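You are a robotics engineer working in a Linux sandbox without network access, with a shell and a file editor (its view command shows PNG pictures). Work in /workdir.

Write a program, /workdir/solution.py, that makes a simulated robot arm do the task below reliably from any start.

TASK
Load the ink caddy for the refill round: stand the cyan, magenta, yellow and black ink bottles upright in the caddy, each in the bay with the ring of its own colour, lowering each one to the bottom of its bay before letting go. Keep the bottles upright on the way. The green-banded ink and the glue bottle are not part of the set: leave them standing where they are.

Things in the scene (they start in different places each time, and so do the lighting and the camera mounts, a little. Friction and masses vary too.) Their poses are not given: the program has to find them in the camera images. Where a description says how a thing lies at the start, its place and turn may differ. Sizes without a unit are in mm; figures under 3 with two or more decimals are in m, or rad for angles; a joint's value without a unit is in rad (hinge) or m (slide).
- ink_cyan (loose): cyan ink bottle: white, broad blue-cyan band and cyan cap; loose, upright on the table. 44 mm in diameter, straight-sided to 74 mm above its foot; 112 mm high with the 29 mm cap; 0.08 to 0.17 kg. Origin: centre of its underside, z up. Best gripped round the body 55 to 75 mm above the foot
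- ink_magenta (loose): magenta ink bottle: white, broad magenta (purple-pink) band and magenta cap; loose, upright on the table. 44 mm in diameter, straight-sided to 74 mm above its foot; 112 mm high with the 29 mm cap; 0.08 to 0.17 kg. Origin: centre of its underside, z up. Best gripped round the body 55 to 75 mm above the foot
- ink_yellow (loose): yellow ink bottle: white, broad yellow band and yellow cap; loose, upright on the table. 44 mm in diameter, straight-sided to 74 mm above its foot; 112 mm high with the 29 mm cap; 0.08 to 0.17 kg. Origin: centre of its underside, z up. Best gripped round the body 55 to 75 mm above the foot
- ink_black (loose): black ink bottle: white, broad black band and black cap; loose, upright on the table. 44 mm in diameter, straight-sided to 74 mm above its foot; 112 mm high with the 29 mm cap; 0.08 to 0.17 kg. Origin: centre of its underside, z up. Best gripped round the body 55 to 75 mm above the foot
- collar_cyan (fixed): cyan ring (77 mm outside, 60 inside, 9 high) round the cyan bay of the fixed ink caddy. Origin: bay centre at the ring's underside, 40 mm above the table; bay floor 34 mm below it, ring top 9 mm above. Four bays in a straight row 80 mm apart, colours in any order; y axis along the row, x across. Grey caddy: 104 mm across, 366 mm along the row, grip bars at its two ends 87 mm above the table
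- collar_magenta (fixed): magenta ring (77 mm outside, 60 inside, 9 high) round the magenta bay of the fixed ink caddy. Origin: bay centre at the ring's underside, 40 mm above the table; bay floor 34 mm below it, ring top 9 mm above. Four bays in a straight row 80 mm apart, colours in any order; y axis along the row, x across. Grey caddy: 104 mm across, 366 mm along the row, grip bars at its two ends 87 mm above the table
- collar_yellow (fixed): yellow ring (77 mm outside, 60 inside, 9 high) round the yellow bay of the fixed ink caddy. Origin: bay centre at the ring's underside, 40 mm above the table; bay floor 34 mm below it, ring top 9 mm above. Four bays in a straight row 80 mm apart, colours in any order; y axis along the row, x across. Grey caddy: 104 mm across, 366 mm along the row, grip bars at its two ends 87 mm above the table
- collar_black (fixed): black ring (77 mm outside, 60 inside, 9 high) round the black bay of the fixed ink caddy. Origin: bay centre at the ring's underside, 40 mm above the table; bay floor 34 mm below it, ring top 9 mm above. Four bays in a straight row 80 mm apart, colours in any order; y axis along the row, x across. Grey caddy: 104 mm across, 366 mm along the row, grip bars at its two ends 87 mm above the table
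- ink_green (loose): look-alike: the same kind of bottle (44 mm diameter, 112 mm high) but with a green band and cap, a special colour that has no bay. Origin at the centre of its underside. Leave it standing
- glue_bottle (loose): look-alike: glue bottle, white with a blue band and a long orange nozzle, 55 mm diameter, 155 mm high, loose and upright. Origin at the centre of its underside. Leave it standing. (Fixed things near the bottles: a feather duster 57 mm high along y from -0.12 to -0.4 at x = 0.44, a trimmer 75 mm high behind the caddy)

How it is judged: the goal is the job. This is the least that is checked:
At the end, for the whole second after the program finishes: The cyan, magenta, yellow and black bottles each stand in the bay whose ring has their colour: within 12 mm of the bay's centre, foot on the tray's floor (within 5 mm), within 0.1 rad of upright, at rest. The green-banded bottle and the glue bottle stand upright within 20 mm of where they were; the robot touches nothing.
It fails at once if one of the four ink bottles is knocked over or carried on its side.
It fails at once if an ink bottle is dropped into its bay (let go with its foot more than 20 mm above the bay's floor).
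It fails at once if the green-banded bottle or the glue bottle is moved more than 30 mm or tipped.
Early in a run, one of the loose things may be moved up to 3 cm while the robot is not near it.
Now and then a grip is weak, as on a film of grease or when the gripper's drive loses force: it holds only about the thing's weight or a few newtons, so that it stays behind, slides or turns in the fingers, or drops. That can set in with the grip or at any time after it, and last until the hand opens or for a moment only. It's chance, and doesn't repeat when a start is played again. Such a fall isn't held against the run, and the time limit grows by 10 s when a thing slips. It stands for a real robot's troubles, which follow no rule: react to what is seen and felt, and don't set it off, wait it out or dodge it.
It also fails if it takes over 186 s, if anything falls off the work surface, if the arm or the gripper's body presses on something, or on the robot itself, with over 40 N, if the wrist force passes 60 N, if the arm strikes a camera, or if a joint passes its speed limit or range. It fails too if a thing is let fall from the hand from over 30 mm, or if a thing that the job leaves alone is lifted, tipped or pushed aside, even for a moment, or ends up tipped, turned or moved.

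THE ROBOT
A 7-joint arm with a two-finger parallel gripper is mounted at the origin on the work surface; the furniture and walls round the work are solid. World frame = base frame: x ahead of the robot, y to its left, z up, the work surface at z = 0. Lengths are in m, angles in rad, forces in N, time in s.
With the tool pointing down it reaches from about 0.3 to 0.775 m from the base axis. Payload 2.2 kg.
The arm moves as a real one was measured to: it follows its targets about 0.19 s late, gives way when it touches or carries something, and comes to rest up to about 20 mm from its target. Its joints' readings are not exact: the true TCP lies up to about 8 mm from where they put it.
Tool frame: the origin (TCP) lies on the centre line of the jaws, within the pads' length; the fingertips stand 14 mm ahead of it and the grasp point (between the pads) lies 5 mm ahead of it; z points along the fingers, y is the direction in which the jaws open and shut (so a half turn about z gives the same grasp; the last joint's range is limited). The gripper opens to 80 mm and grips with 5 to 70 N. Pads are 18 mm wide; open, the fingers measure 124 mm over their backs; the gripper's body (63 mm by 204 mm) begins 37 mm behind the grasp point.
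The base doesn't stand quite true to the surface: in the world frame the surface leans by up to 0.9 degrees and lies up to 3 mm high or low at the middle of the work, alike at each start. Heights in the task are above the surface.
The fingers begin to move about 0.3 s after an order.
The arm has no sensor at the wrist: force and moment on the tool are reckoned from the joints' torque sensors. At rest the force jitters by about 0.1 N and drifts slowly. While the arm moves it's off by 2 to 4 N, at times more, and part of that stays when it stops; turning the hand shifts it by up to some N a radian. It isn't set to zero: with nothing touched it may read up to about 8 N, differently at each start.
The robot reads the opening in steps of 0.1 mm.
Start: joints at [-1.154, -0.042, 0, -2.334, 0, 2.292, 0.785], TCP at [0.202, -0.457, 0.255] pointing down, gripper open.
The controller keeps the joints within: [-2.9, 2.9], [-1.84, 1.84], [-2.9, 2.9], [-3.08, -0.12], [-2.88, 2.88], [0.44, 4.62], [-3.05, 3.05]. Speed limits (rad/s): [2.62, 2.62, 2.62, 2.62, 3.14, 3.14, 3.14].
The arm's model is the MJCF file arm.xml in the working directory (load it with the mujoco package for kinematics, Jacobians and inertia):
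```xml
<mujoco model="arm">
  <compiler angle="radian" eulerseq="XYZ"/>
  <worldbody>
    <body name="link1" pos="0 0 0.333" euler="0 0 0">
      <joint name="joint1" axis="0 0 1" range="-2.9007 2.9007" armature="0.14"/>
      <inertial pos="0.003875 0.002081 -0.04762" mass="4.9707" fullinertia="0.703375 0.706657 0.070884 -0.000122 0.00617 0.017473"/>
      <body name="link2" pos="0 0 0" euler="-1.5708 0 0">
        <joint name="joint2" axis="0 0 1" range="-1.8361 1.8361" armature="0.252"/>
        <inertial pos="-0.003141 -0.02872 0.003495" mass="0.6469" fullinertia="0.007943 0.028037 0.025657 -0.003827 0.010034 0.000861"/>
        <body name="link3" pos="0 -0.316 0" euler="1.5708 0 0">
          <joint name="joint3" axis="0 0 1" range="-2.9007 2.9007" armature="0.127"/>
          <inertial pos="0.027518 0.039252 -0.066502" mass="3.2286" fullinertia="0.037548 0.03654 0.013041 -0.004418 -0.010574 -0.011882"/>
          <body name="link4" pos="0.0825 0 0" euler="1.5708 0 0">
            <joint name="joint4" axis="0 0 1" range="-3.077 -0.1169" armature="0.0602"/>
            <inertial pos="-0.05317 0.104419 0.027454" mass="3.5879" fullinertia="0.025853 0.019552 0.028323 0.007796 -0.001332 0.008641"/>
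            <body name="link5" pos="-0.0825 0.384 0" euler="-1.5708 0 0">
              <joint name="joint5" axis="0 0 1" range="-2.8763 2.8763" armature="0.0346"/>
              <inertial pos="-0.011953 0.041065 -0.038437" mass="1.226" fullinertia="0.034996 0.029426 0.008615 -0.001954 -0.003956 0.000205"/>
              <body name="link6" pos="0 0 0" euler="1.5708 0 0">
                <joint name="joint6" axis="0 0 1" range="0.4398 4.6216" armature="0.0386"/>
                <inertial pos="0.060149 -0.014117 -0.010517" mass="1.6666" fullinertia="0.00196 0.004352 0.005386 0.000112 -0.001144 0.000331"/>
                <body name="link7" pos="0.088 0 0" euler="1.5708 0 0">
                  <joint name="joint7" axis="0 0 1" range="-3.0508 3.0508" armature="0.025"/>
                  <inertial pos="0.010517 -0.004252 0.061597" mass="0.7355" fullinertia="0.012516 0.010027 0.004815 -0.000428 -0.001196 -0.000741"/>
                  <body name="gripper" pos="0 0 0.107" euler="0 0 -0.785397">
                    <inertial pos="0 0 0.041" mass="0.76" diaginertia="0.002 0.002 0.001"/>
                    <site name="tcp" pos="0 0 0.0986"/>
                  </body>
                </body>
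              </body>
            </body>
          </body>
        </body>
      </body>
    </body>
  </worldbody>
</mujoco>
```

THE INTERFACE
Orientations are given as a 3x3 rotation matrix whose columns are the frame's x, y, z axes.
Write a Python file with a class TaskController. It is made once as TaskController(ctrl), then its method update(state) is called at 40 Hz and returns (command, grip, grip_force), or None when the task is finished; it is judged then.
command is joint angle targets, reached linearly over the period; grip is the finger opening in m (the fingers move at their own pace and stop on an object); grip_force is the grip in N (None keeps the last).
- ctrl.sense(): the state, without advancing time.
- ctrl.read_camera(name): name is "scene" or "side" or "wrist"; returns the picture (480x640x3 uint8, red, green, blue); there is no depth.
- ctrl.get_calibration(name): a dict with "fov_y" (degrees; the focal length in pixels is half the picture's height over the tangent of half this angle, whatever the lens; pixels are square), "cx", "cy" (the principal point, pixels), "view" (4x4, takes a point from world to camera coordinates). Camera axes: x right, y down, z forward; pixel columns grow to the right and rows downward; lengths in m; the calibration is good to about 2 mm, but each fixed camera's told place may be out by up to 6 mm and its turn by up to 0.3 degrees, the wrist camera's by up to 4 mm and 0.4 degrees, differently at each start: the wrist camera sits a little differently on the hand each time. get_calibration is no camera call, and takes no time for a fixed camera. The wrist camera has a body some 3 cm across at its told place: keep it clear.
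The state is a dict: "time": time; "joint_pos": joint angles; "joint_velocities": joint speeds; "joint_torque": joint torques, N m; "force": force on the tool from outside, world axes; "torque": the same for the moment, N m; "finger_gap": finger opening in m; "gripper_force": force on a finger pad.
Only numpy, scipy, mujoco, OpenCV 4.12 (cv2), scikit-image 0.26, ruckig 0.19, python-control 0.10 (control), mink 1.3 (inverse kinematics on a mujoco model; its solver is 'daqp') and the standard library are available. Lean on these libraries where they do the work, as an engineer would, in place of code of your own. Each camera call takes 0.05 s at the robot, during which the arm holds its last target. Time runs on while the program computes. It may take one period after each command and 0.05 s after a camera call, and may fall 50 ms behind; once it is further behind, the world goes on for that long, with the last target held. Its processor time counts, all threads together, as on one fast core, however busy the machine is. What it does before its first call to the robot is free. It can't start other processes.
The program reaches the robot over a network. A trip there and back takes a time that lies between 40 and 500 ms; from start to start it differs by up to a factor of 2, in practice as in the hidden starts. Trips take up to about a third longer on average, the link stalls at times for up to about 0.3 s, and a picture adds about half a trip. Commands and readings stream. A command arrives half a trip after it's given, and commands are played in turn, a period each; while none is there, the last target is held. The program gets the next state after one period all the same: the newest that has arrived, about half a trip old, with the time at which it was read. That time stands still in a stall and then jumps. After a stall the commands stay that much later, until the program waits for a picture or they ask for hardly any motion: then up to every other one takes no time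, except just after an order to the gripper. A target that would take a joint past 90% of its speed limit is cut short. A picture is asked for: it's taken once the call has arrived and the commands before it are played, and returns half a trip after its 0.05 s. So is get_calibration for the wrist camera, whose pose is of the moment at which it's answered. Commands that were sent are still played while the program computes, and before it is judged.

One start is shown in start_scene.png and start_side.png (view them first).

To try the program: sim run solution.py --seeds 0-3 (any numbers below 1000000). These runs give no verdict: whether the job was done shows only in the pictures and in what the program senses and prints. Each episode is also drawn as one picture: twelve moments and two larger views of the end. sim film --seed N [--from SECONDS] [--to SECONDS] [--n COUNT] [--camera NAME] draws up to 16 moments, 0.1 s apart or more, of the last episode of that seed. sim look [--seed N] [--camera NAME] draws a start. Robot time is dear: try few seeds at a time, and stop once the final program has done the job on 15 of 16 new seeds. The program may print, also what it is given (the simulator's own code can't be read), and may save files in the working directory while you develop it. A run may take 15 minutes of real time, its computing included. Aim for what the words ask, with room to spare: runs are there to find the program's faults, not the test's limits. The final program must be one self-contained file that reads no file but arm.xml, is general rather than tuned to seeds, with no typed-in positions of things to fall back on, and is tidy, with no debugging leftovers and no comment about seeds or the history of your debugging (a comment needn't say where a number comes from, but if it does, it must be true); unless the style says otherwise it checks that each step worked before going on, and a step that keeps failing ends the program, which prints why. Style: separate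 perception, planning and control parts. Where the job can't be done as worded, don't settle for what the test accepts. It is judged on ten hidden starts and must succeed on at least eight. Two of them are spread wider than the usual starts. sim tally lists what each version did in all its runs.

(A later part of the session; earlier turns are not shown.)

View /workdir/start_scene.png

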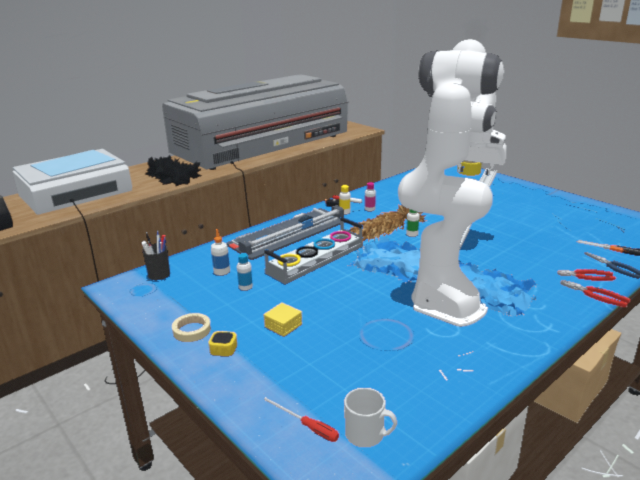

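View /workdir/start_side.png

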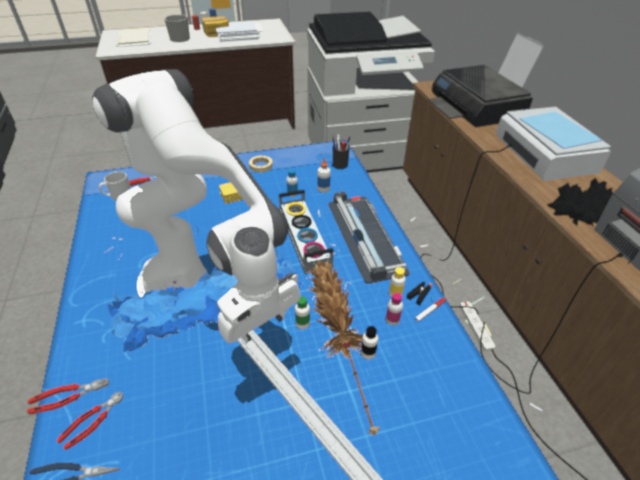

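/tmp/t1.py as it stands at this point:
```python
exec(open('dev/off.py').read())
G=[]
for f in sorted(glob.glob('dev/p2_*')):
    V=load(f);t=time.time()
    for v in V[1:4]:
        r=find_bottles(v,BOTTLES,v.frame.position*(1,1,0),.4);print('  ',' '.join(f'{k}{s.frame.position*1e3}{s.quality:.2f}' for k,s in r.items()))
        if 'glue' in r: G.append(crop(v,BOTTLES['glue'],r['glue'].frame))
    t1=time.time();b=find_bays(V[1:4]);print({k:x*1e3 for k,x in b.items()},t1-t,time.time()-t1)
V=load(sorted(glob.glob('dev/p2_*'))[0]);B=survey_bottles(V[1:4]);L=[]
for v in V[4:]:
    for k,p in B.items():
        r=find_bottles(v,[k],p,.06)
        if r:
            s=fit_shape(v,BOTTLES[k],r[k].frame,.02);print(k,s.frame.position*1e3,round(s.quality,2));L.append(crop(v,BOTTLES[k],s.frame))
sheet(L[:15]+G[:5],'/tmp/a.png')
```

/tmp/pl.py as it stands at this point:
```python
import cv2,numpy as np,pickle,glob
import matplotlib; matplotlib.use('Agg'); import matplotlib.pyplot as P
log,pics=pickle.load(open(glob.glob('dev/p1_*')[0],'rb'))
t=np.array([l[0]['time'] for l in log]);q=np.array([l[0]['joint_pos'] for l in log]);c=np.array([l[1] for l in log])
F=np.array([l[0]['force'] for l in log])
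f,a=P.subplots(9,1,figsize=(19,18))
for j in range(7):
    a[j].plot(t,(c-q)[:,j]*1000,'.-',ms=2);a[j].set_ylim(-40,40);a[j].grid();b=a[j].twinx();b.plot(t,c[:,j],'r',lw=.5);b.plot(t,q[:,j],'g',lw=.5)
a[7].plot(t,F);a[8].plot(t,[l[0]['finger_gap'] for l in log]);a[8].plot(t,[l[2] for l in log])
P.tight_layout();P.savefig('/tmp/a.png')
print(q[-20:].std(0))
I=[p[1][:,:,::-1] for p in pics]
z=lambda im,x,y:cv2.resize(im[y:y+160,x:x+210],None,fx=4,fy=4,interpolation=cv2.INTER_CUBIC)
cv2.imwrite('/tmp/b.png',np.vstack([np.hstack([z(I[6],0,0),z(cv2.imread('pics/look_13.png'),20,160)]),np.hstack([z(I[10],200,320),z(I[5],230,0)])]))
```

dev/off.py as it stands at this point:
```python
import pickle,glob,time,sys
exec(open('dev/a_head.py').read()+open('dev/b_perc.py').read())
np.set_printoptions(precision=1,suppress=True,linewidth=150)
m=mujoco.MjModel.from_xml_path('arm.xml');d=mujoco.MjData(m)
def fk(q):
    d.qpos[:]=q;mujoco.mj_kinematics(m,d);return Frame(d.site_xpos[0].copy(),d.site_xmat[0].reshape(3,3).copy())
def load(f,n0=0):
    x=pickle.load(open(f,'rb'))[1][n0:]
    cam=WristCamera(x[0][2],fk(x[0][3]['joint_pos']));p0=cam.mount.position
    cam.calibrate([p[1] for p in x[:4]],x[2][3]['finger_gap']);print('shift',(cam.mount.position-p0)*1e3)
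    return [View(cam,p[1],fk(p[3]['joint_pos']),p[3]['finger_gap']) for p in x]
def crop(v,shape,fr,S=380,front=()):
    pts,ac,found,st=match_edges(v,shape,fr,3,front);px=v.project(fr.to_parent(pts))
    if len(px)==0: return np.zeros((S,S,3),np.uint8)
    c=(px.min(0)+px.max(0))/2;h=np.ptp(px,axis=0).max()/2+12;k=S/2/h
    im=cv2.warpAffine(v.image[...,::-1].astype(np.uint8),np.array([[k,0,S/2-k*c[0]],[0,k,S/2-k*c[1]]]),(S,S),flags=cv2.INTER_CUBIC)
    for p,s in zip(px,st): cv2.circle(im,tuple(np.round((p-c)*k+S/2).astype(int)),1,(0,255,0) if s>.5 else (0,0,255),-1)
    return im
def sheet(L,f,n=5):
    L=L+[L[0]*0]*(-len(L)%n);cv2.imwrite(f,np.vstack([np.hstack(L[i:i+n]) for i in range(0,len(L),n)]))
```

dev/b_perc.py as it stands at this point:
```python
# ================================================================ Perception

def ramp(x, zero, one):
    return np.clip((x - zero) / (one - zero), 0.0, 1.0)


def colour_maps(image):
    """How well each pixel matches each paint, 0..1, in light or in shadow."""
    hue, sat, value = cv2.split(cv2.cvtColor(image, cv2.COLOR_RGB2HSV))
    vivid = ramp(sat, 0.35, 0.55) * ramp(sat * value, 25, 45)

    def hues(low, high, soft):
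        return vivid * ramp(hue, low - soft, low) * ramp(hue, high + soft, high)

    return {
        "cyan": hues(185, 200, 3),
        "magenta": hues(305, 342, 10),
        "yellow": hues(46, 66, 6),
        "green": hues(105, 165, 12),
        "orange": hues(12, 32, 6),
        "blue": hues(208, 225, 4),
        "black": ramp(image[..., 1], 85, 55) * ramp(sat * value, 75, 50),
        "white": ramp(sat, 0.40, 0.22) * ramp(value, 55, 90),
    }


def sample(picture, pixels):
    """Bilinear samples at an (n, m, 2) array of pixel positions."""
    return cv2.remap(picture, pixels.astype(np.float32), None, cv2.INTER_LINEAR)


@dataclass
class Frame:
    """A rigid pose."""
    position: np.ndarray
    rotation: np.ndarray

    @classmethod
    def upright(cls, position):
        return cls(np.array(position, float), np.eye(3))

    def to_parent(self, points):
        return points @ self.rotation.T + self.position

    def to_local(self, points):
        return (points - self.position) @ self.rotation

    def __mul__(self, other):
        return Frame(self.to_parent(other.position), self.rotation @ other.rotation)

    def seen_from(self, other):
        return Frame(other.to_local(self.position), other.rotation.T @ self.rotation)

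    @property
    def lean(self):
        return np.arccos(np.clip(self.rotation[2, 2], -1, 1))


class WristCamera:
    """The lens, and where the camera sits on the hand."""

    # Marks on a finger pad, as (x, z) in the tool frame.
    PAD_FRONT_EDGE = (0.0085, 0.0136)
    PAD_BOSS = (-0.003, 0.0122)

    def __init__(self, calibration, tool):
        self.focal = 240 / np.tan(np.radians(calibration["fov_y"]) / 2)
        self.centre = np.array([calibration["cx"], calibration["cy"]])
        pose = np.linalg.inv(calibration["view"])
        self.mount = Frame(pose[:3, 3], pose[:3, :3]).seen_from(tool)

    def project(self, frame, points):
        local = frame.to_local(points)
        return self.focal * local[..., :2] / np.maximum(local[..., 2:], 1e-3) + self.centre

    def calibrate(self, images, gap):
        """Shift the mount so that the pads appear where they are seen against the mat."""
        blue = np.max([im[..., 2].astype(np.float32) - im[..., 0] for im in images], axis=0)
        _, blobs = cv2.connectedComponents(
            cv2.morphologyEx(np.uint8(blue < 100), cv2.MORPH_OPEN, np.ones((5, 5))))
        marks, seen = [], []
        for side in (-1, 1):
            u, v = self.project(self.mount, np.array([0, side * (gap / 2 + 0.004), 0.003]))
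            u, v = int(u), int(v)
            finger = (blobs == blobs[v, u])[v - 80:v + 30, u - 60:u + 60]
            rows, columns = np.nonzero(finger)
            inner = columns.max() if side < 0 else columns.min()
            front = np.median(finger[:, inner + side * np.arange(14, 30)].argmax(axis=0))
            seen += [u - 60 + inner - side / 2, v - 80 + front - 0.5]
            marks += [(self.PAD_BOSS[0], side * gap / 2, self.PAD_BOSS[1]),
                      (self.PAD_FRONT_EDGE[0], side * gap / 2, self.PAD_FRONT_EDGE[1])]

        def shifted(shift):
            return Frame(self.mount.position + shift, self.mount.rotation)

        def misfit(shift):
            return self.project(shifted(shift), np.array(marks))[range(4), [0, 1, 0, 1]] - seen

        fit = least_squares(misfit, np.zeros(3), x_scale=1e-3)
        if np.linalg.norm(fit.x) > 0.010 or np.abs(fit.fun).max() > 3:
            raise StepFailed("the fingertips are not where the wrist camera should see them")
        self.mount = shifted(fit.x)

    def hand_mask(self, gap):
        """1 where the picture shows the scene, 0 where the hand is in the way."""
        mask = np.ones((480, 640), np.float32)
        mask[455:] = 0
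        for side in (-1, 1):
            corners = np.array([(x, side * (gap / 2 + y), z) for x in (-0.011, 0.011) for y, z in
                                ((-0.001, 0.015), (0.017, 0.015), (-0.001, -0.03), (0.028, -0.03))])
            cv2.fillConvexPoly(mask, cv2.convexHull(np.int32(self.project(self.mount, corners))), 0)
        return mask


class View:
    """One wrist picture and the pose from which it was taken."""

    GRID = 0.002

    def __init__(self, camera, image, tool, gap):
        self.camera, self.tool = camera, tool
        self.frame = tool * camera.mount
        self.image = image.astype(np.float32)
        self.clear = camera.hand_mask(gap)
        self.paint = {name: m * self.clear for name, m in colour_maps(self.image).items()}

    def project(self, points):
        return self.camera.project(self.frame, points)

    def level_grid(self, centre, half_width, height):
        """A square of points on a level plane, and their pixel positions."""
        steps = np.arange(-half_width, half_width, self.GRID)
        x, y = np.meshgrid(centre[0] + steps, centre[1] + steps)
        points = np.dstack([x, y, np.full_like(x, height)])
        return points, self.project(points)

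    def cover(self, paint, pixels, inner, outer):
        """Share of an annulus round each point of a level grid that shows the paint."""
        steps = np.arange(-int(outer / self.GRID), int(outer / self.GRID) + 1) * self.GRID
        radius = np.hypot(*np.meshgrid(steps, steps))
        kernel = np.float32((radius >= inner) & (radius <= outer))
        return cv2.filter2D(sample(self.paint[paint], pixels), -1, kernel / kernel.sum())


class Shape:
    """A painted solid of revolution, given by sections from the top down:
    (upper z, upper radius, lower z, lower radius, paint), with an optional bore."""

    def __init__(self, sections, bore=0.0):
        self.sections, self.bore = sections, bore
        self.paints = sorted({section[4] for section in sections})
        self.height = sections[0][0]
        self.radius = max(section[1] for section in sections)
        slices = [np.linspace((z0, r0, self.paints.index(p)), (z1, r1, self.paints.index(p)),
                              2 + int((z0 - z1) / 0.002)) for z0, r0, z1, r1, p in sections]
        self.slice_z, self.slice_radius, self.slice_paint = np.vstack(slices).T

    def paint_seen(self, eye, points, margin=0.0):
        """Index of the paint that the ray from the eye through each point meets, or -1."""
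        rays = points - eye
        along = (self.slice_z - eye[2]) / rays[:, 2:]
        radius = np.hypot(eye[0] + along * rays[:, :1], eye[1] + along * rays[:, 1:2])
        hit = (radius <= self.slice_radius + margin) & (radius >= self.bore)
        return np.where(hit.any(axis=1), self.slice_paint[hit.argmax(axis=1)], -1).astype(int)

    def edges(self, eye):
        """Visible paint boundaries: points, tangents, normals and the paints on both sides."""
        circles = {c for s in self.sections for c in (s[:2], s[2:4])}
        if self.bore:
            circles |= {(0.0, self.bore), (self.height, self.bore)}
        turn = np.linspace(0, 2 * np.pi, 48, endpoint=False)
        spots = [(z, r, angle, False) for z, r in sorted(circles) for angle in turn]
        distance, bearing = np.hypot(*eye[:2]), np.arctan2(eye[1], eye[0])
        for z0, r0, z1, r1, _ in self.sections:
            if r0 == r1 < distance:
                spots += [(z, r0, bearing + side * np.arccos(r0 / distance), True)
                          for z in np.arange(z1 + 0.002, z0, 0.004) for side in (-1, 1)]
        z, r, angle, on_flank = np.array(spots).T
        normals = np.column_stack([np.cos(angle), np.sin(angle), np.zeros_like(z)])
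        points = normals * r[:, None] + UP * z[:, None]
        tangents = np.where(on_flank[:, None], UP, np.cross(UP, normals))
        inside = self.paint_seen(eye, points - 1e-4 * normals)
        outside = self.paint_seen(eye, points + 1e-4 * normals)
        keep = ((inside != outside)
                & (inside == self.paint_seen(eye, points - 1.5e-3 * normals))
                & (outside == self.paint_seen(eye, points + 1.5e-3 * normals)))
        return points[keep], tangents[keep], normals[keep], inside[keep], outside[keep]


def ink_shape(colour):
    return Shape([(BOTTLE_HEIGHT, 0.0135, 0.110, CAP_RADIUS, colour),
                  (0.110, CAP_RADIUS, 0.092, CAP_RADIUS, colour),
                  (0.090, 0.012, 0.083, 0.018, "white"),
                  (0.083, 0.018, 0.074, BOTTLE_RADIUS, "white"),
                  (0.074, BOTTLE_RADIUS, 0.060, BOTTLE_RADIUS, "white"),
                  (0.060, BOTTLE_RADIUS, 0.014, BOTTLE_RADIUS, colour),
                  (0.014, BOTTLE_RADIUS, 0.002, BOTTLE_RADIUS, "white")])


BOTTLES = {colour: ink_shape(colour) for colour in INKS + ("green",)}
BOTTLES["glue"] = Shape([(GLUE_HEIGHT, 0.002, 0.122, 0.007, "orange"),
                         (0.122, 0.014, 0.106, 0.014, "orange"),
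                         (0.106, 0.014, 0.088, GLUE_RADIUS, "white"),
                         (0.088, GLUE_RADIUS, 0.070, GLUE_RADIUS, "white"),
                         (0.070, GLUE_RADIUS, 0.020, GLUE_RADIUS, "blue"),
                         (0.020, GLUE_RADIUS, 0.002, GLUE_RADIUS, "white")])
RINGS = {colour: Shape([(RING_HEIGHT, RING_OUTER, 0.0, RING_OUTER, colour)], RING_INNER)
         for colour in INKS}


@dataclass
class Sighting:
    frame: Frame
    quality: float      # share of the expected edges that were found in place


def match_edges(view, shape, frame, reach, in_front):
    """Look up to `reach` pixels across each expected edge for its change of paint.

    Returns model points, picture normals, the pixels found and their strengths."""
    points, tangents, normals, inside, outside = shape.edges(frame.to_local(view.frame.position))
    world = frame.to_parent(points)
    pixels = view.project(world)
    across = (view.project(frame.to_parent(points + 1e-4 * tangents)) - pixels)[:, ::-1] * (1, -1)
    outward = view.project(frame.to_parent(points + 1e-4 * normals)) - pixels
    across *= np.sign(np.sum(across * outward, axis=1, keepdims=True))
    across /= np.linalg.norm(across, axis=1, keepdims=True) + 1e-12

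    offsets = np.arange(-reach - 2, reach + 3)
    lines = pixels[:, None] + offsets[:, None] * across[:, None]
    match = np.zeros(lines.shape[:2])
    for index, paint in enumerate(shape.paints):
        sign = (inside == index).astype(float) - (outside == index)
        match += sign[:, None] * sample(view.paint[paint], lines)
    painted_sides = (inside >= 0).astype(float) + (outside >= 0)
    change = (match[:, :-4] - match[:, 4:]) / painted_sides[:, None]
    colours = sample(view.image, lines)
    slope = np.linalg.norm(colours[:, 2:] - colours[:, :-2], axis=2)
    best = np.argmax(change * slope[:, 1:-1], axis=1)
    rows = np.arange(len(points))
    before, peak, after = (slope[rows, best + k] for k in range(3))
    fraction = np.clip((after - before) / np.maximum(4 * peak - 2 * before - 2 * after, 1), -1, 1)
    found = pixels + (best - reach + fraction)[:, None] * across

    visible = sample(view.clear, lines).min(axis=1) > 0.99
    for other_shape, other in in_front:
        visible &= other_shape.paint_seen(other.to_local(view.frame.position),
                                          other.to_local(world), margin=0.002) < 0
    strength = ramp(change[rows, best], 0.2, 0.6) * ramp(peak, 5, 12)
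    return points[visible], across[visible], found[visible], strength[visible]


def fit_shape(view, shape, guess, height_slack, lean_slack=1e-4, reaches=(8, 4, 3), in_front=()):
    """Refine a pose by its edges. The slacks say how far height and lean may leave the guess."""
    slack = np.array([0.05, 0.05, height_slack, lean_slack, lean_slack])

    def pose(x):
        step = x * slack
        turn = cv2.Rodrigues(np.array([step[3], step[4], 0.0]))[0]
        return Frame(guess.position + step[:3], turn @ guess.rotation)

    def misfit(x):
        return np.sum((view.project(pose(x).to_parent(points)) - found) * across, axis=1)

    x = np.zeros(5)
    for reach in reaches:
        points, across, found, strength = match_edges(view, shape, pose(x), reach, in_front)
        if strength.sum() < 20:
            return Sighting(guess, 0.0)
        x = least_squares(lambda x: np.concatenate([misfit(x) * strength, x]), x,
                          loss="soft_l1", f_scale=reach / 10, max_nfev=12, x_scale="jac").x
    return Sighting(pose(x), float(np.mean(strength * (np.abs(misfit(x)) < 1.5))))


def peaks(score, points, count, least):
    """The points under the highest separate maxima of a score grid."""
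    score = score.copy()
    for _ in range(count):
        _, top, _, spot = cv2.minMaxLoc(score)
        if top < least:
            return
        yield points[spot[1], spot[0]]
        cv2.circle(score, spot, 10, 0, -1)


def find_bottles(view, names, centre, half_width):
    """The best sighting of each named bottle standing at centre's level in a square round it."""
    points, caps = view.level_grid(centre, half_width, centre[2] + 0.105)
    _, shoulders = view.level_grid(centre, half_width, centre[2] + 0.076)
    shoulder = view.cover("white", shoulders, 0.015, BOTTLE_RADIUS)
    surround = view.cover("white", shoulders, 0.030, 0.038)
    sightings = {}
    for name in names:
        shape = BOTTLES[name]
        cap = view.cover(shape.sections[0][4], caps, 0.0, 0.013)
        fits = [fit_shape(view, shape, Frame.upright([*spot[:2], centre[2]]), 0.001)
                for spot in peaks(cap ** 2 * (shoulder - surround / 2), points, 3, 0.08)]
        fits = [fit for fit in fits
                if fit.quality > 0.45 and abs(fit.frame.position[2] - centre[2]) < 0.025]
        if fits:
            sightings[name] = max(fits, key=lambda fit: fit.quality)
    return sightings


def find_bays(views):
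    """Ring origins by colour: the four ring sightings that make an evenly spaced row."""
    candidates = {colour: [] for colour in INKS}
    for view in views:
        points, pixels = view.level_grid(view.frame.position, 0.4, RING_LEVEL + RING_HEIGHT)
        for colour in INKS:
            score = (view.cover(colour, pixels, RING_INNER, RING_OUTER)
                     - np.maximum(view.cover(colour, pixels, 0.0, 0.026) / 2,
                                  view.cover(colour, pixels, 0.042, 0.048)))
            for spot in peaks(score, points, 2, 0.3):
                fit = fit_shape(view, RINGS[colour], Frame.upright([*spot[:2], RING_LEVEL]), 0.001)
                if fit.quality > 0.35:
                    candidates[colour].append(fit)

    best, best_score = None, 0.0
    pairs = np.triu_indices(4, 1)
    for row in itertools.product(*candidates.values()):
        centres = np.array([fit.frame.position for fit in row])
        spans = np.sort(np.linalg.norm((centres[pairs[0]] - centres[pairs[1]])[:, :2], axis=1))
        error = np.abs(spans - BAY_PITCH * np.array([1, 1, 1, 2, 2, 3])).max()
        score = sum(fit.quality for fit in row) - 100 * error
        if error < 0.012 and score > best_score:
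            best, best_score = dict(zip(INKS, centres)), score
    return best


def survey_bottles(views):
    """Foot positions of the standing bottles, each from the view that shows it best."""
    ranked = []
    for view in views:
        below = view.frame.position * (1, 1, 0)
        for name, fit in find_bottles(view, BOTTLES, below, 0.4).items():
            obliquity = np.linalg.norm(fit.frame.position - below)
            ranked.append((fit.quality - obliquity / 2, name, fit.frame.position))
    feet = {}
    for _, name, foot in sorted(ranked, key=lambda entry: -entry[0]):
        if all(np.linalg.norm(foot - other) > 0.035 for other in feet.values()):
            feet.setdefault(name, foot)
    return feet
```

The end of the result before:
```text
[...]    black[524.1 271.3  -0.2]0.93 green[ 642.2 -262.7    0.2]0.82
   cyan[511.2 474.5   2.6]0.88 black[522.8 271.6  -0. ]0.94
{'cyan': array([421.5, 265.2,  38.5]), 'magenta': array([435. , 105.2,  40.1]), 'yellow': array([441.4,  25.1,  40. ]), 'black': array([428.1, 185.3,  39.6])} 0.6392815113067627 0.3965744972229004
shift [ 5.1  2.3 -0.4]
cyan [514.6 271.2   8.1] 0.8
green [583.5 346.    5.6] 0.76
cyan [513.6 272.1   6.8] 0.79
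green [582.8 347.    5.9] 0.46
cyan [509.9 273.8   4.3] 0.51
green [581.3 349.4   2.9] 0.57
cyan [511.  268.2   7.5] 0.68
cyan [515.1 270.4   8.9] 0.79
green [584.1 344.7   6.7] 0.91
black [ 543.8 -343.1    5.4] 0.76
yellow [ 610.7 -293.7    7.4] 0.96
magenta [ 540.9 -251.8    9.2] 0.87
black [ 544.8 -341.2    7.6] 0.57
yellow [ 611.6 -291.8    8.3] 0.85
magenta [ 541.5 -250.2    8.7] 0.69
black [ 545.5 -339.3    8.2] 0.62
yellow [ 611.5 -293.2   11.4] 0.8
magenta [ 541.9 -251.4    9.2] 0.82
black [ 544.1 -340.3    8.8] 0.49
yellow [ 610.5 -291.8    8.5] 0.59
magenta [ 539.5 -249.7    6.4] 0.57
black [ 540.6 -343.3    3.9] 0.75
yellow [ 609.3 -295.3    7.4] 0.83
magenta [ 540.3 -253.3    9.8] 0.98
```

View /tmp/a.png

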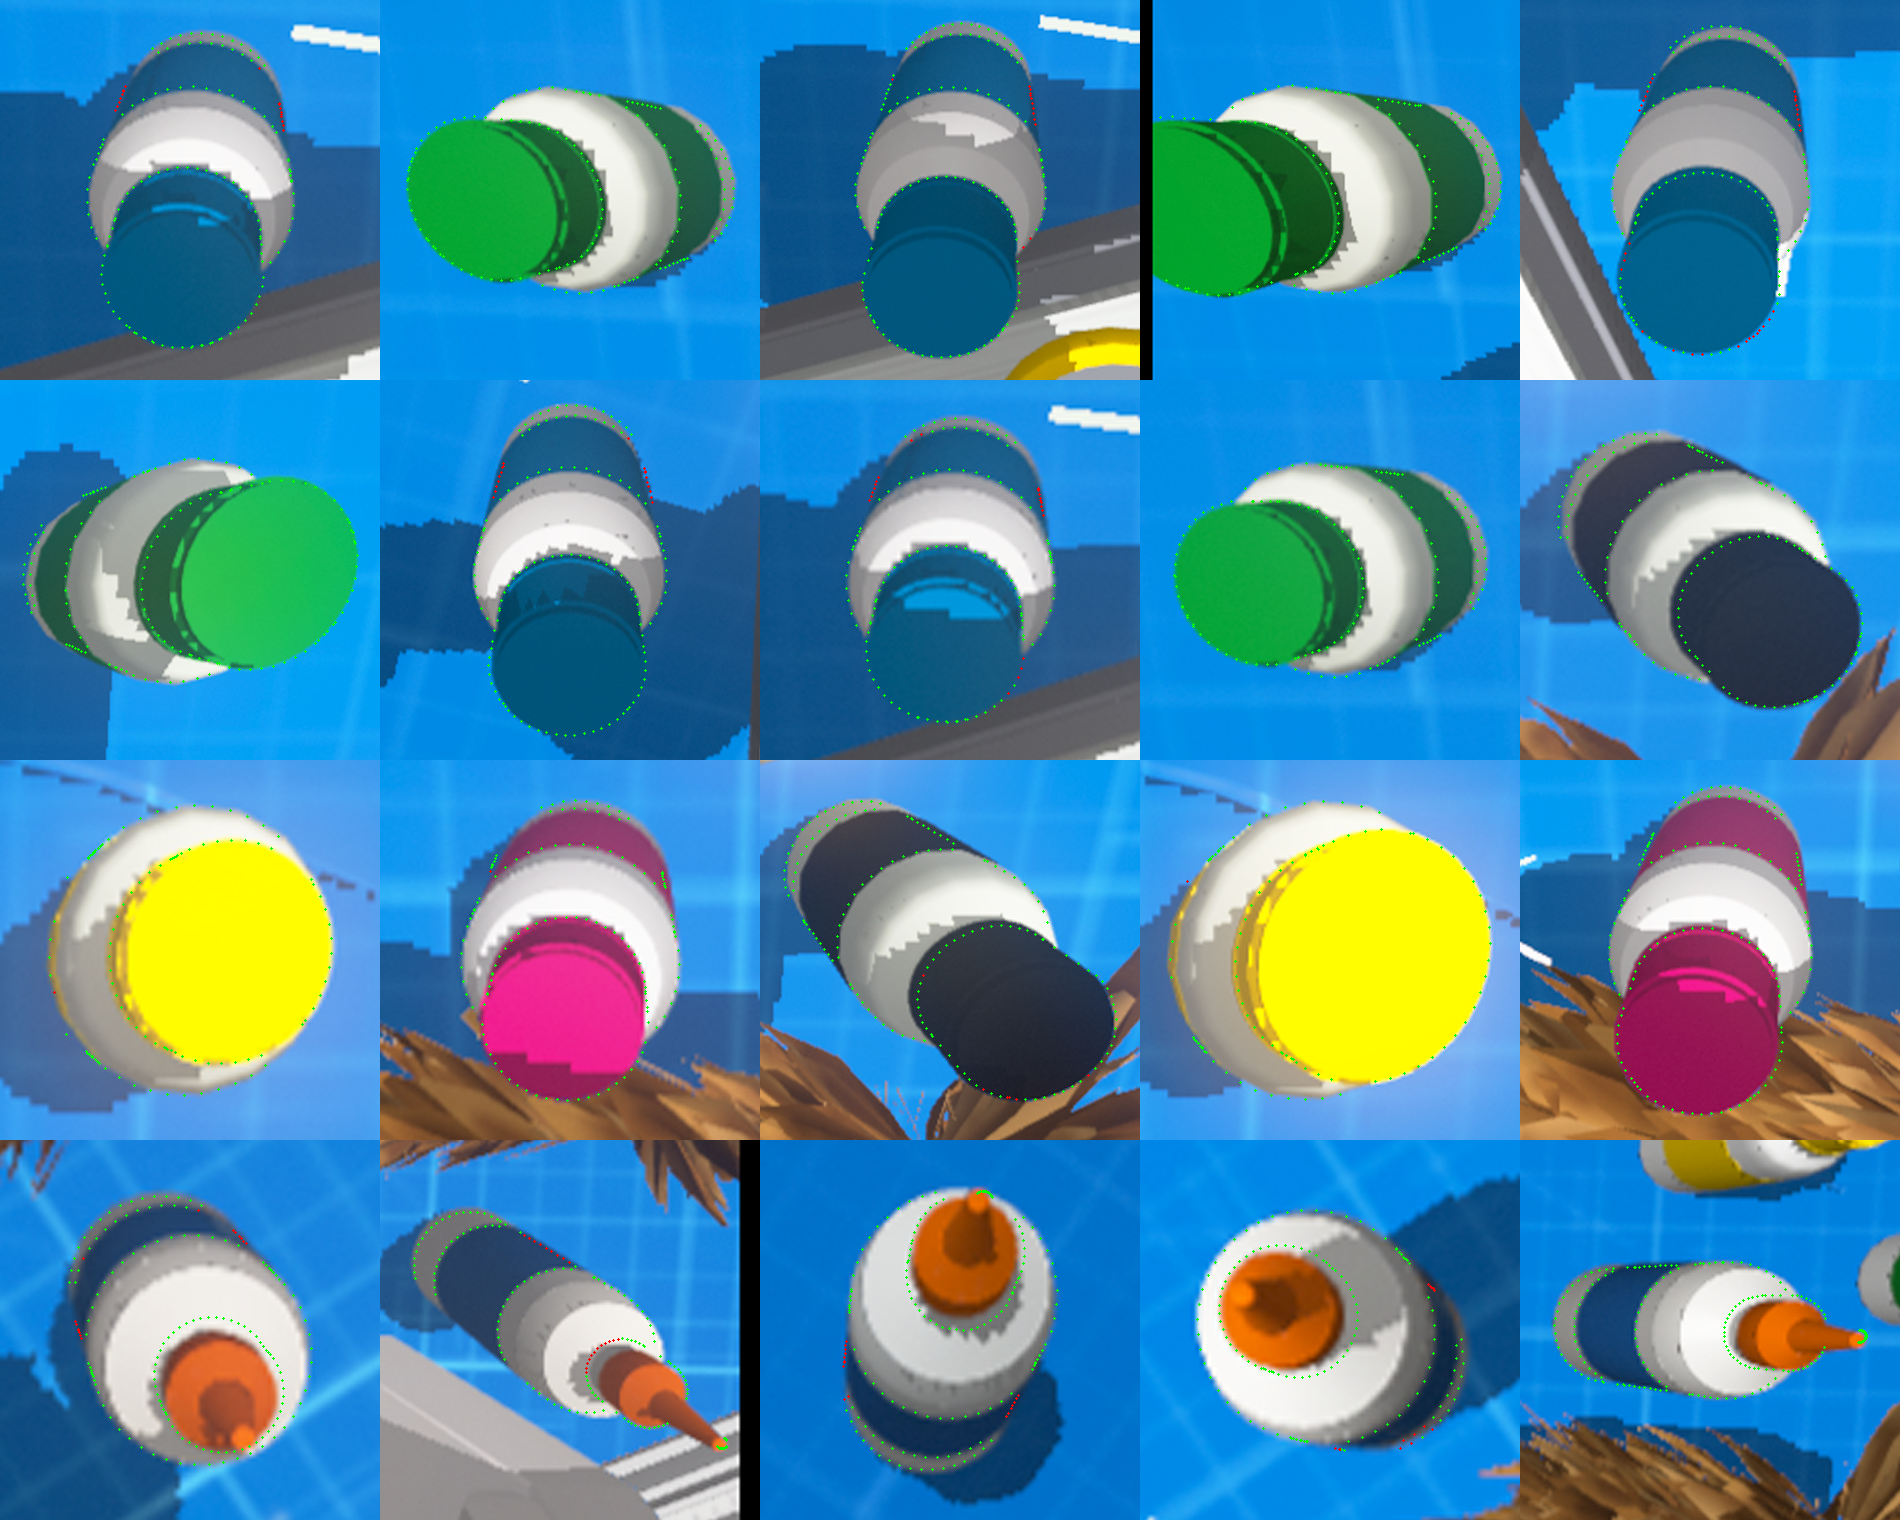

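```bash
cd /workdir; cat > /tmp/t2.py <<'E'
exec(open('dev/off.py').read())
np.set_printoptions(precision=2)
VV=[load(f) for f in sorted(glob.glob('dev/p2_*'))];V=VV[0];B=survey_bottles(V[1:4])
def geo(obs,free):
    keys=sorted({(round(z,4),round(float(np.hypot(x,y)),4)) for o in obs for x,y,z in o[2][0]})
    def res(x):
        R=[]
        for i,(v,fr,(p,a,f,s)) in enumerate(obs):
            p2=p.copy();r=np.hypot(p[:,0],p[:,1])
            for j,(kind,z0,z1,*rr) in enumerate(free):
                k=(p[:,2]>z0-1e-5)&(p[:,2]<z1+1e-5)
                if rr:k&=abs(r-rr[0])<1e-4
                if kind=='z':p2[k,2]+=x[j]
                else:p2[k,:2]+=p[k,:2]/r[k,None]*x[j]
            R.append(s*((v.project(fr.to_parent(p2)+x[len(free)+3*i:][:3])-f)*a).sum(1))
        return np.concatenate(R+[x*20])
    o=least_squares(res,np.zeros(len(free)+3*len(obs)),loss='soft_l1',f_scale=.3,x_scale=1e-3)
    print([(f,round(x*1e3,2)) for f,x in zip(free,o.x)],np.median(abs(o.fun)));return o.x[len(free):].reshape(-1,3)
obs=[]
for v in V[4:]:
    for k,p in B.items():
        r=find_bottles(v,[k],p,.06)
        if r and k!='glue':
            s=fit_shape(v,BOTTLES[k],r[k].frame,.02);obs.append((v,s.frame,match_edges(v,BOTTLES[k],s.frame,5,())))
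S=BOTTLES['cyan'].sections;zz=lambda z:('z',z,z)
x=geo(obs,[('r',.112,.112),('r',.085,.111),zz(S[1][2]),zz(S[5][0]),zz(S[5][2]),('r',S[5][2],S[5][0]),('r',.083,.083)])
for o,dx in zip(obs,x):print((o[1].position+dx)*1e3)
obs=[]
for W in VV:
  for v in W[1:4]:
    r=find_bottles(v,['glue'],v.frame.position*(1,1,0),.4)
    if r:obs.append((v,r['glue'].frame,match_edges(v,BOTTLES['glue'],r['glue'].frame,7,())))
geo(obs,[('r',.106,.122,.014),zz(.106),zz(.122),zz(.088),zz(.07),zz(.02)])
bays=find_bays(V[1:4]);x=pickle.load(open(glob.glob('dev/p1_*')[0],'rb'))[1]
V1=[View(V[0].camera,p[1],fk(p[3]['joint_pos']),p[3]['finger_gap']) for p in x[6:10]]
obs=[];ids=[];L=[]
for v in V1+V[4:9]:
    for i,(k,p) in enumerate(bays.items()):
        s=fit_shape(v,RINGS[k],Frame.upright(p),.02,reaches=(14,6,3))
        if s.quality>.5: obs.append((v,s.frame,match_edges(v,RINGS[k],s.frame,4,())));ids.append(i);L.append(crop(v,RINGS[k],s.frame));print(k,s.frame.position*1e3,round(s.quality,2))
geo(obs,[('r',0,0,.03),('r',.009,.009,.03),('r',.009,.009,.0385)]);sheet(L[:20],'/tmp/a.png')
cam=V[0].camera;P0=np.array(list(bays.values()))
for n in (13,len(obs)):
  def res(x):
    M=Frame(cam.mount.position+x[:3],Rotation.from_rotvec(x[3:6]).as_matrix()@cam.mount.rotation);T=Rotation.from_rotvec([*x[6:8],0]).as_matrix()
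    return np.concatenate([s*((cam.project(v.tool*M,p@T.T+P0[i]+x[8+3*i:][:3])-f)*a).sum(1) for i,(v,fr,(p,a,f,s)) in zip(ids[:n],obs)]+[x[2:3]*1e4])
  o=least_squares(res,np.zeros(20),loss='soft_l1',f_scale=.3,x_scale=1e-3);print('handeye',o.x*1e3,np.median(abs(o.fun)))
for p in x[9:12]:
    b=p[1][...,2].astype(float)-p[1][...,0];row=b[388:398].mean(0);l=300-np.argmax(row[300::-1]<110);r=300+np.argmax(row[300:]<110)
    print(p[3]['finger_gap'],l+(110-row[l])/(row[l+1]-row[l]),r-(110-row[r])/(row[r-1]-row[r]),cam.focal)
E
python3 /tmp/t2.py
```

View /tmp/a.png

```text
shift [ 5.09  2.32 -0.45]
shift [ 5.95 -1.73 -0.14]
shift [ 6.73 -0.75 -1.79]
shift [ 3.13 -0.53 -4.68]
shift [ 0.68 -1.4  -3.12]
[(('r', 0.112, 0.112), np.float64(0.41)), (('r', 0.085, 0.111), np.float64(0.28)), (('z', 0.092, 0.092), np.float64(-1.13)), (('z', 0.06, 0.06), np.float64(3.11)), (('z', 0.014, 0.014), np.float64(3.83)), (('r', 0.014, 0.06), np.float64(-0.02)), (('r', 0.083, 0.083), np.float64(0.44))] 0.5092255205598037
[514.17 271.14   6.84]
[583.51 345.89   5.27]
[513.38 272.12   6.19]
[582.73 347.01   5.86]
[509.86 274.32   4.38]
[581.14 349.42   2.52]
[511.   268.68   6.64]
[514.69 270.35   7.43]
[584.06 344.83   5.75]
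[ 544.21 -342.55    5.81]
[ 610.64 -293.87    5.79]
[ 540.87 -251.8     8.85]
[ 545.47 -340.43    8.2 ]
[ 611.54 -292.02    6.98]
[ 541.76 -250.14    8.76]
[ 545.79 -339.22    8.23]
[ 611.42 -292.3     9.16]
[ 542.04 -251.56    9.12]
[ 545.25 -339.7     9.82]
[ 610.85 -291.76    8.47]
[ 542.21 -250.52    9.64]
[ 541.77 -342.84    5.28]
[ 609.16 -295.12    6.62]
[ 541.23 -253.62   11.05]
[(('r', 0.106, 0.122, 0.014), np.float64(-1.46)), (('z', 0.106, 0.106), np.float64(6.04)), (('z', 0.122, 0.122), np.float64(1.9)), (('z', 0.088, 0.088), np.float64(0.47)), (('z', 0.07, 0.07), np.float64(1.76)), (('z', 0.02, 0.02), np.float64(4.13))] 0.30143964225555336
cyan [437.28 143.3   40.94] 0.59
magenta [383.39 297.2   36.42] 0.95
yellow [410.36 219.98  38.88] 0.98
black [354.43 377.06  30.97] 0.89
yellow [408.82 220.76  38.95] 0.91
cyan [436.23 141.26  41.18] 0.79
magenta [382.91 295.65  36.42] 0.93
yellow [409.7  218.65  38.44] 0.98
black [356.16 372.54  35.07] 0.91
cyan [437.3  143.29  40.9 ] 0.61
magenta [383.38 297.2   36.4 ] 0.94
yellow [410.44 219.96  38.97] 0.98
black [354.55 376.85  31.27] 0.92
magenta [381.48 297.28  38.74] 1.0
yellow [408.05 220.43  39.92] 0.96
black [344.2  376.94  27.06] 0.98
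magenta [381.08 298.07  40.36] 0.95
yellow [407.83 221.47  42.05] 0.84
cyan [434.13 149.57  46.91] 0.78
magenta [379.96 299.53  41.33] 0.76
yellow [405.91 222.56  40.75] 0.8
black [344.16 376.21  26.15] 0.93
magenta [376.64 297.77  34.82] 0.87
yellow [406.96 219.76  39.96] 0.72
magenta [382.42 296.53  38.93] 1.0
yellow [408.58 219.87  39.62] 0.97
black [351.71 374.39  32.52] 0.96
[(('r', 0, 0, 0.03), np.float64(1.32)), (('r', 0.009, 0.009, 0.03), np.float64(0.98)), (('r', 0.009, 0.009, 0.0385), np.float64(0.1))] 0.28833071283908973
handeye [-1.59  1.54 -0.   -1.04  1.47 16.8  24.18 -0.24 -0.3   0.25  0.07  0.39  1.59 -4.98  0.21  1.57 -1.14  0.92  3.01 -5.45] 0.5459171930629309
handeye [ -0.33   0.11  -0.     4.17  -5.46 -16.99  -2.97   4.71  -1.34   0.84   3.93  -5.45  -1.33   0.05  -3.21   0.44   2.38  -7.    -1.69  -0.23] 0.7949915403714934
0.080036 173.41420118343194 428.9361936193619 369.69657063818244
0.028997 255.47627215551745 346.9653333333333 369.69657063818244
0.054998 213.73168789808918 388.8376068376068 369.69657063818244
```

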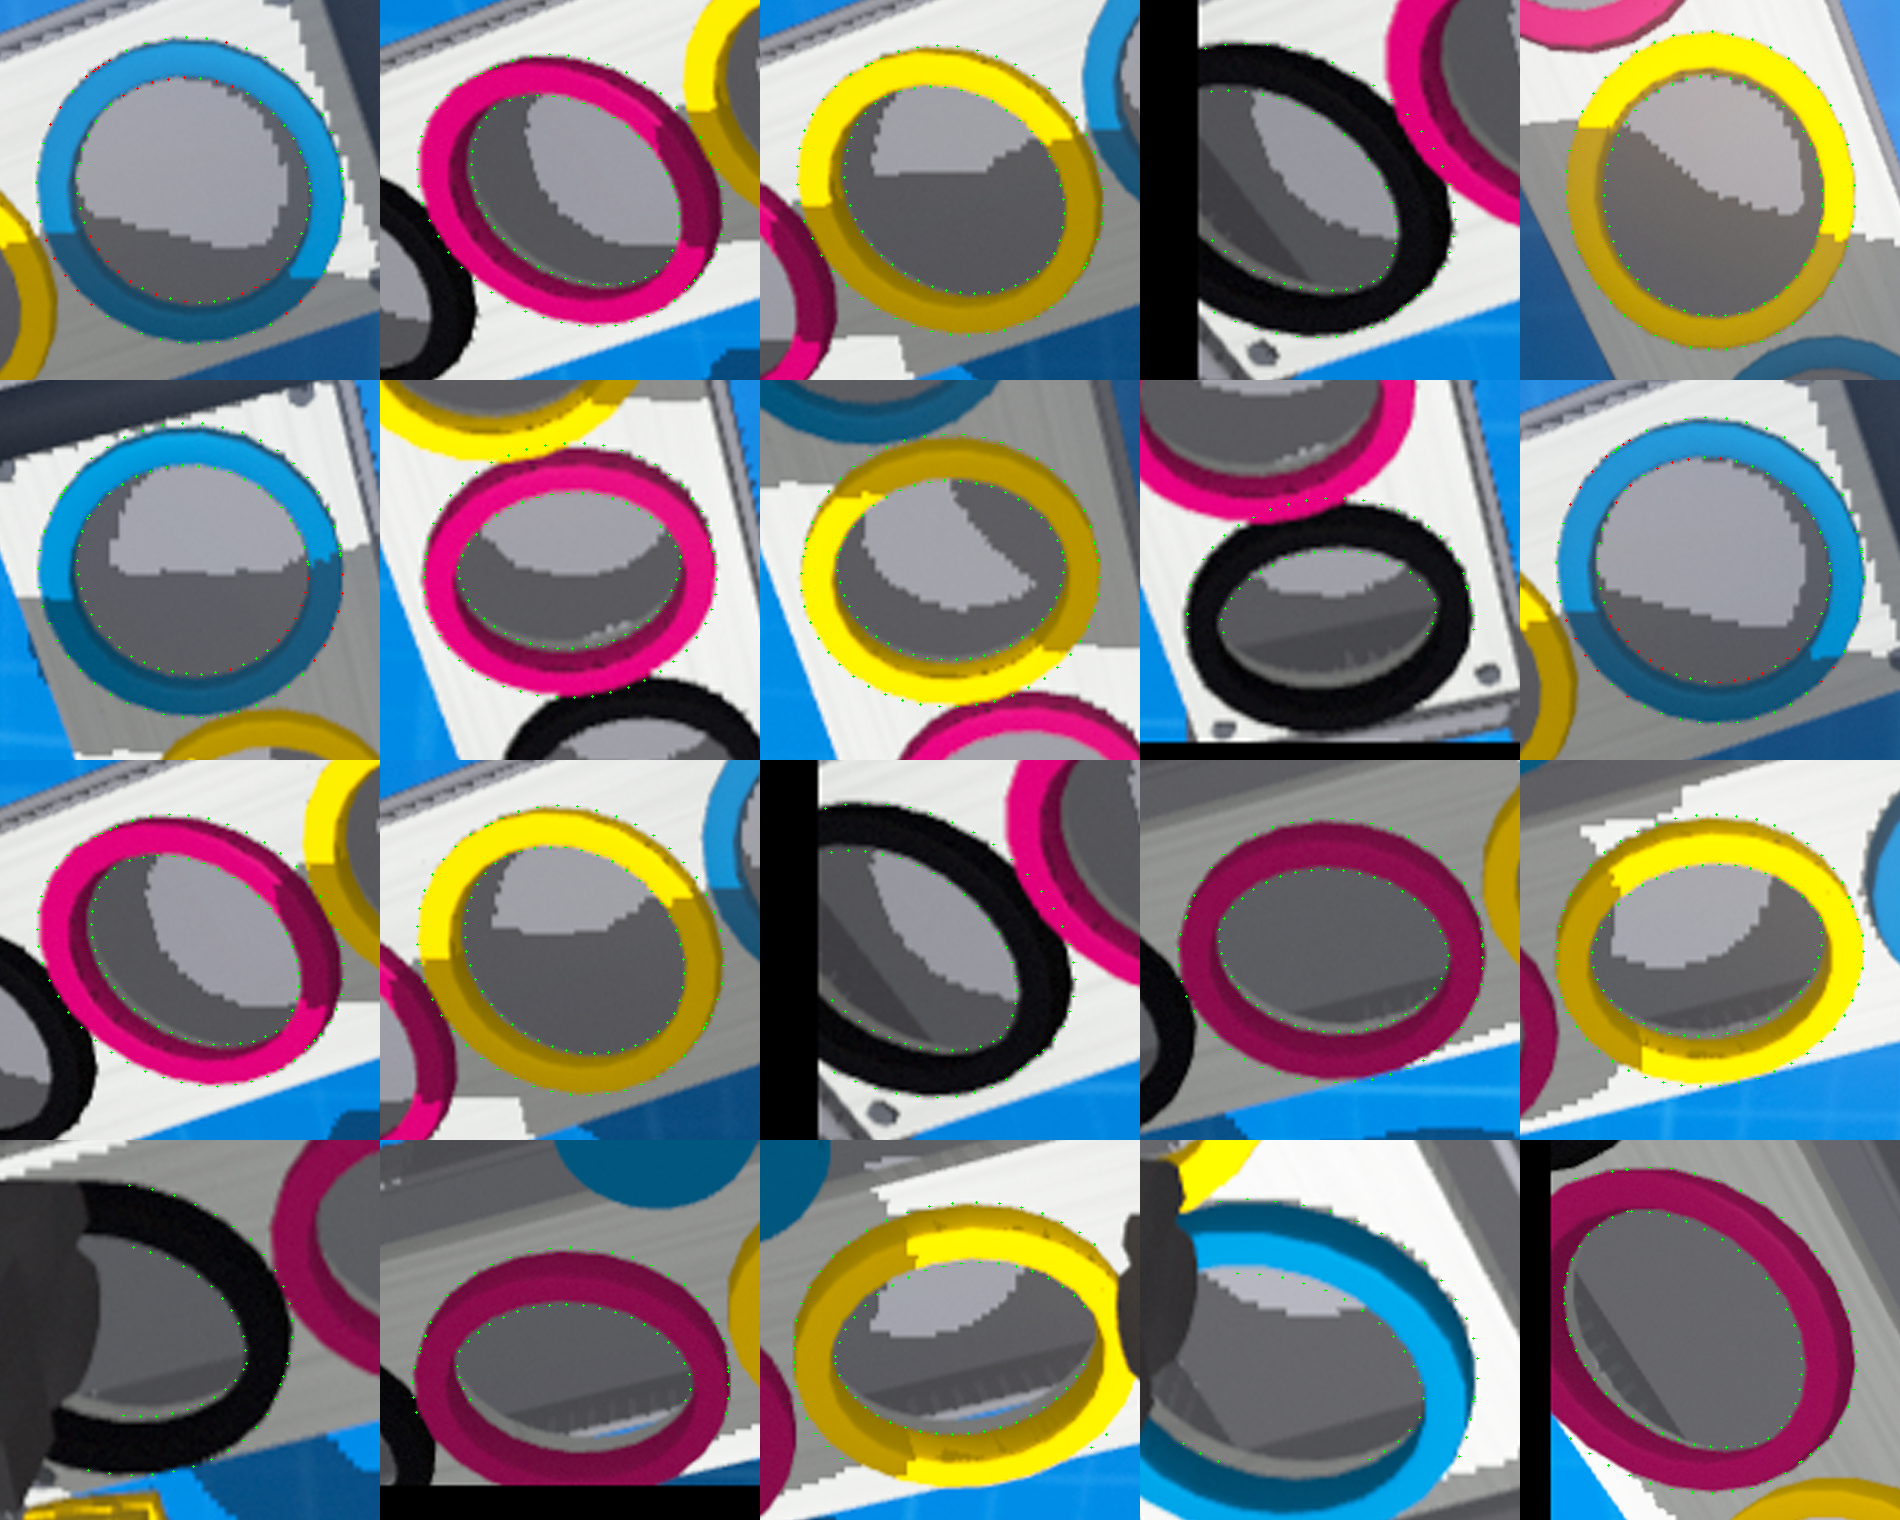

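```bash
cd /workdir; python3 - <<'E'
s=open('dev/b_perc.py').read()
s=s.replace("0.092, CAP","0.091, CAP").replace("0.060, BOTTLE","0.063, BOTTLE").replace("0.014, BOTTLE","0.0175, BOTTLE").replace("hues(185, 200, 3)","hues(185, 201, 3)").replace("0.0135, 0.110","0.014, 0.110")
s=s.replace("0.122, 0.007","0.124, 0.007").replace("(0.122, 0.014, 0.106, 0.014","(0.124, 0.0125, 0.112, 0.0125").replace("(0.106, 0.014, 0.088","(0.107, 0.0125, 0.088").replace("0.070, GLUE","0.072, GLUE").replace("0.020, GLUE","0.024, GLUE")
open('dev/b_perc.py','w').write(s)
E
cat > /tmp/t3.py <<'E'
exec(open('dev/off.py').read())
np.set_printoptions(precision=2)
V=load(sorted(glob.glob('dev/p2_*'))[0]);B=survey_bottles(V[1:4]);cam=V[0].camera
bays=find_bays(V[1:4]);x=pickle.load(open(glob.glob('dev/p1_*')[0],'rb'))[1][4:10]+pickle.load(open(sorted(glob.glob('dev/p2_*'))[0],'rb'))[1][2:]
things=[(RINGS[k],p,0) for k,p in bays.items()]+[(BOTTLES[k],p,1) for k,p in B.items() if k!='glue']
free=[(0,'r',0,.009,.03),(0,'r',0,.009,.0385),(0,'z',0,0,.03),(0,'z',0,0,.0385),(1,'r',.112,.112,0),(1,'r',.085,.111,0),(1,'z',.091,.091,0),(1,'z',.063,.063,0),(1,'z',.0175,.0175,0),(1,'z',.002,.002,0),(1,'z',.074,.074,0),(1,'r',.0175,.063,0),(1,'r',.064,.074,0),(1,'r',0,.017,0),(1,'r',.083,.083,0)]
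obs=[]
for p in x:
    v=View(cam,p[1],fk(p[3]['joint_pos']),p[3]['finger_gap'])
    for i,(sh,P,kind) in enumerate(things):
        s=fit_shape(v,sh,Frame.upright(P),.003,reaches=(14,6,3))
        if s.quality>.6:
            pt,a,f,st=match_edges(v,sh,s.frame,4,());r=np.hypot(pt[:,0],pt[:,1]);D=[]
            for kd,w,z0,z1,rr in free:
                k=(kd==kind)&(pt[:,2]>z0-1e-5)&(pt[:,2]<z1+1e-5)&((abs(r-rr)<1e-4)|(rr==0))
                D.append(k[:,None]*(UP if w=='z' else pt*(1,1,0)/r[:,None]))
            obs.append((i,p[3]['joint_pos'],pt,a,f,st,np.stack(D,2)))
print(len(obs))
def res(x,w):
    M=Frame(cam.mount.position+x[:3],Rotation.from_rotvec(x[3:6]).as_matrix()@cam.mount.rotation);T=Rotation.from_rotvec([*x[6:8],0]).as_matrix();g=x[18:18+len(free)];P=x[18+len(free):].reshape(-1,3)
    return np.concatenate([s*(((cam.project(fk(q+x[8:15])*M,(p+D@g)@T.T+things[i][1]+P[i])-cam.centre)*(1+x[15])+cam.centre+x[16:18]*1e3-f)*a).sum(1) for i,q,p,a,f,s,D in obs]+[x[[2,8,14]]*1e5,x[15:18]*w,x*100])
for w in (1e5,1):
    o=least_squares(res,np.zeros(18+len(free)+3*len(things)),loss='soft_l1',f_scale=.3,x_scale=1e-3,args=(w,),max_nfev=30);X=o.x*1e3
    print('cam',X[:6],'lean',X[6:8],'q',X[8:15],'f,c',X[15:18],np.median(abs(o.fun)));print([(f,round(float(a),2)) for f,a in zip(free,X[18:])]);print(X[18+len(free):].reshape(-1,3)+[t[1]*1e3 for t in things])
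E
python3 /tmp/t3.py
```

```text
shift [ 5.09  2.32 -0.45]
78
cam [ -3.01  -1.66  -0.    -2.61   2.74 -17.42] lean [-7.02 -3.3 ] q [-0.07  5.91 -6.06  0.3  18.26 -3.69 -0.02] f,c [-0.  0. -0.] 0.26340532430219776
[((0, 'r', 0, 0.009, 0.03), 0.17), ((0, 'r', 0, 0.009, 0.0385), -0.51), ((0, 'z', 0, 0, 0.03), 1.81), ((0, 'z', 0, 0, 0.0385), 1.97), ((1, 'r', 0.112, 0.112, 0), 0.01), ((1, 'r', 0.085, 0.111, 0), 0.21), ((1, 'z', 0.091, 0.091, 0), 0.05), ((1, 'z', 0.063, 0.063, 0), 0.59), ((1, 'z', 0.0175, 0.0175, 0), 0.42), ((1, 'z', 0.002, 0.002, 0), 0.56), ((1, 'z', 0.074, 0.074, 0), 0.92), ((1, 'r', 0.0175, 0.063, 0), 0.09), ((1, 'r', 0.064, 0.074, 0), -0.05), ((1, 'r', 0, 0.017, 0), -0.05), ((1, 'r', 0.083, 0.083, 0), 0.51)]
[[ 432.09  143.84   40.83]
 [ 379.72  295.11   39.39]
 [ 405.85  219.48   40.1 ]
 [ 353.58  370.82   38.79]
 [ 509.13  268.57    0.88]
 [ 540.76 -340.39    5.  ]
 [ 606.23 -293.12    4.46]
 [ 536.09 -251.13    3.65]
 [ 579.34  343.42    0.8 ]]
cam [ -3.02  -1.7   -0.    -2.99   3.27 -17.84] lean [-7.21 -3.23] q [-0.21  6.05 -5.73  0.22 18.47 -3.67 -0.  ] f,c [-0.68  0.14 -0.24] 0.2573802514409222
[((0, 'r', 0, 0.009, 0.03), 0.17), ((0, 'r', 0, 0.009, 0.0385), -0.49), ((0, 'z', 0, 0, 0.03), 1.84), ((0, 'z', 0, 0, 0.0385), 2.0), ((1, 'r', 0.112, 0.112, 0), -0.02), ((1, 'r', 0.085, 0.111, 0), 0.2), ((1, 'z', 0.091, 0.091, 0), -0.02), ((1, 'z', 0.063, 0.063, 0), 0.54), ((1, 'z', 0.0175, 0.0175, 0), 0.34), ((1, 'z', 0.002, 0.002, 0), 0.51), ((1, 'z', 0.074, 0.074, 0), 0.83), ((1, 'r', 0.0175, 0.063, 0), 0.08), ((1, 'r', 0.064, 0.074, 0), -0.04), ((1, 'r', 0, 0.017, 0), -0.08), ((1, 'r', 0.083, 0.083, 0), 0.46)]
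[[ 431.97  143.94   40.81]
 [ 379.55  295.19   39.41]
 [ 405.72  219.56   40.14]
 [ 353.37  370.9    38.8 ]
 [ 509.    268.68    0.94]
 [ 540.81 -340.23    5.06]
 [ 606.26 -292.95    4.52]
 [ 536.13 -250.99    3.78]
 [ 579.19  343.52    0.87]]
```

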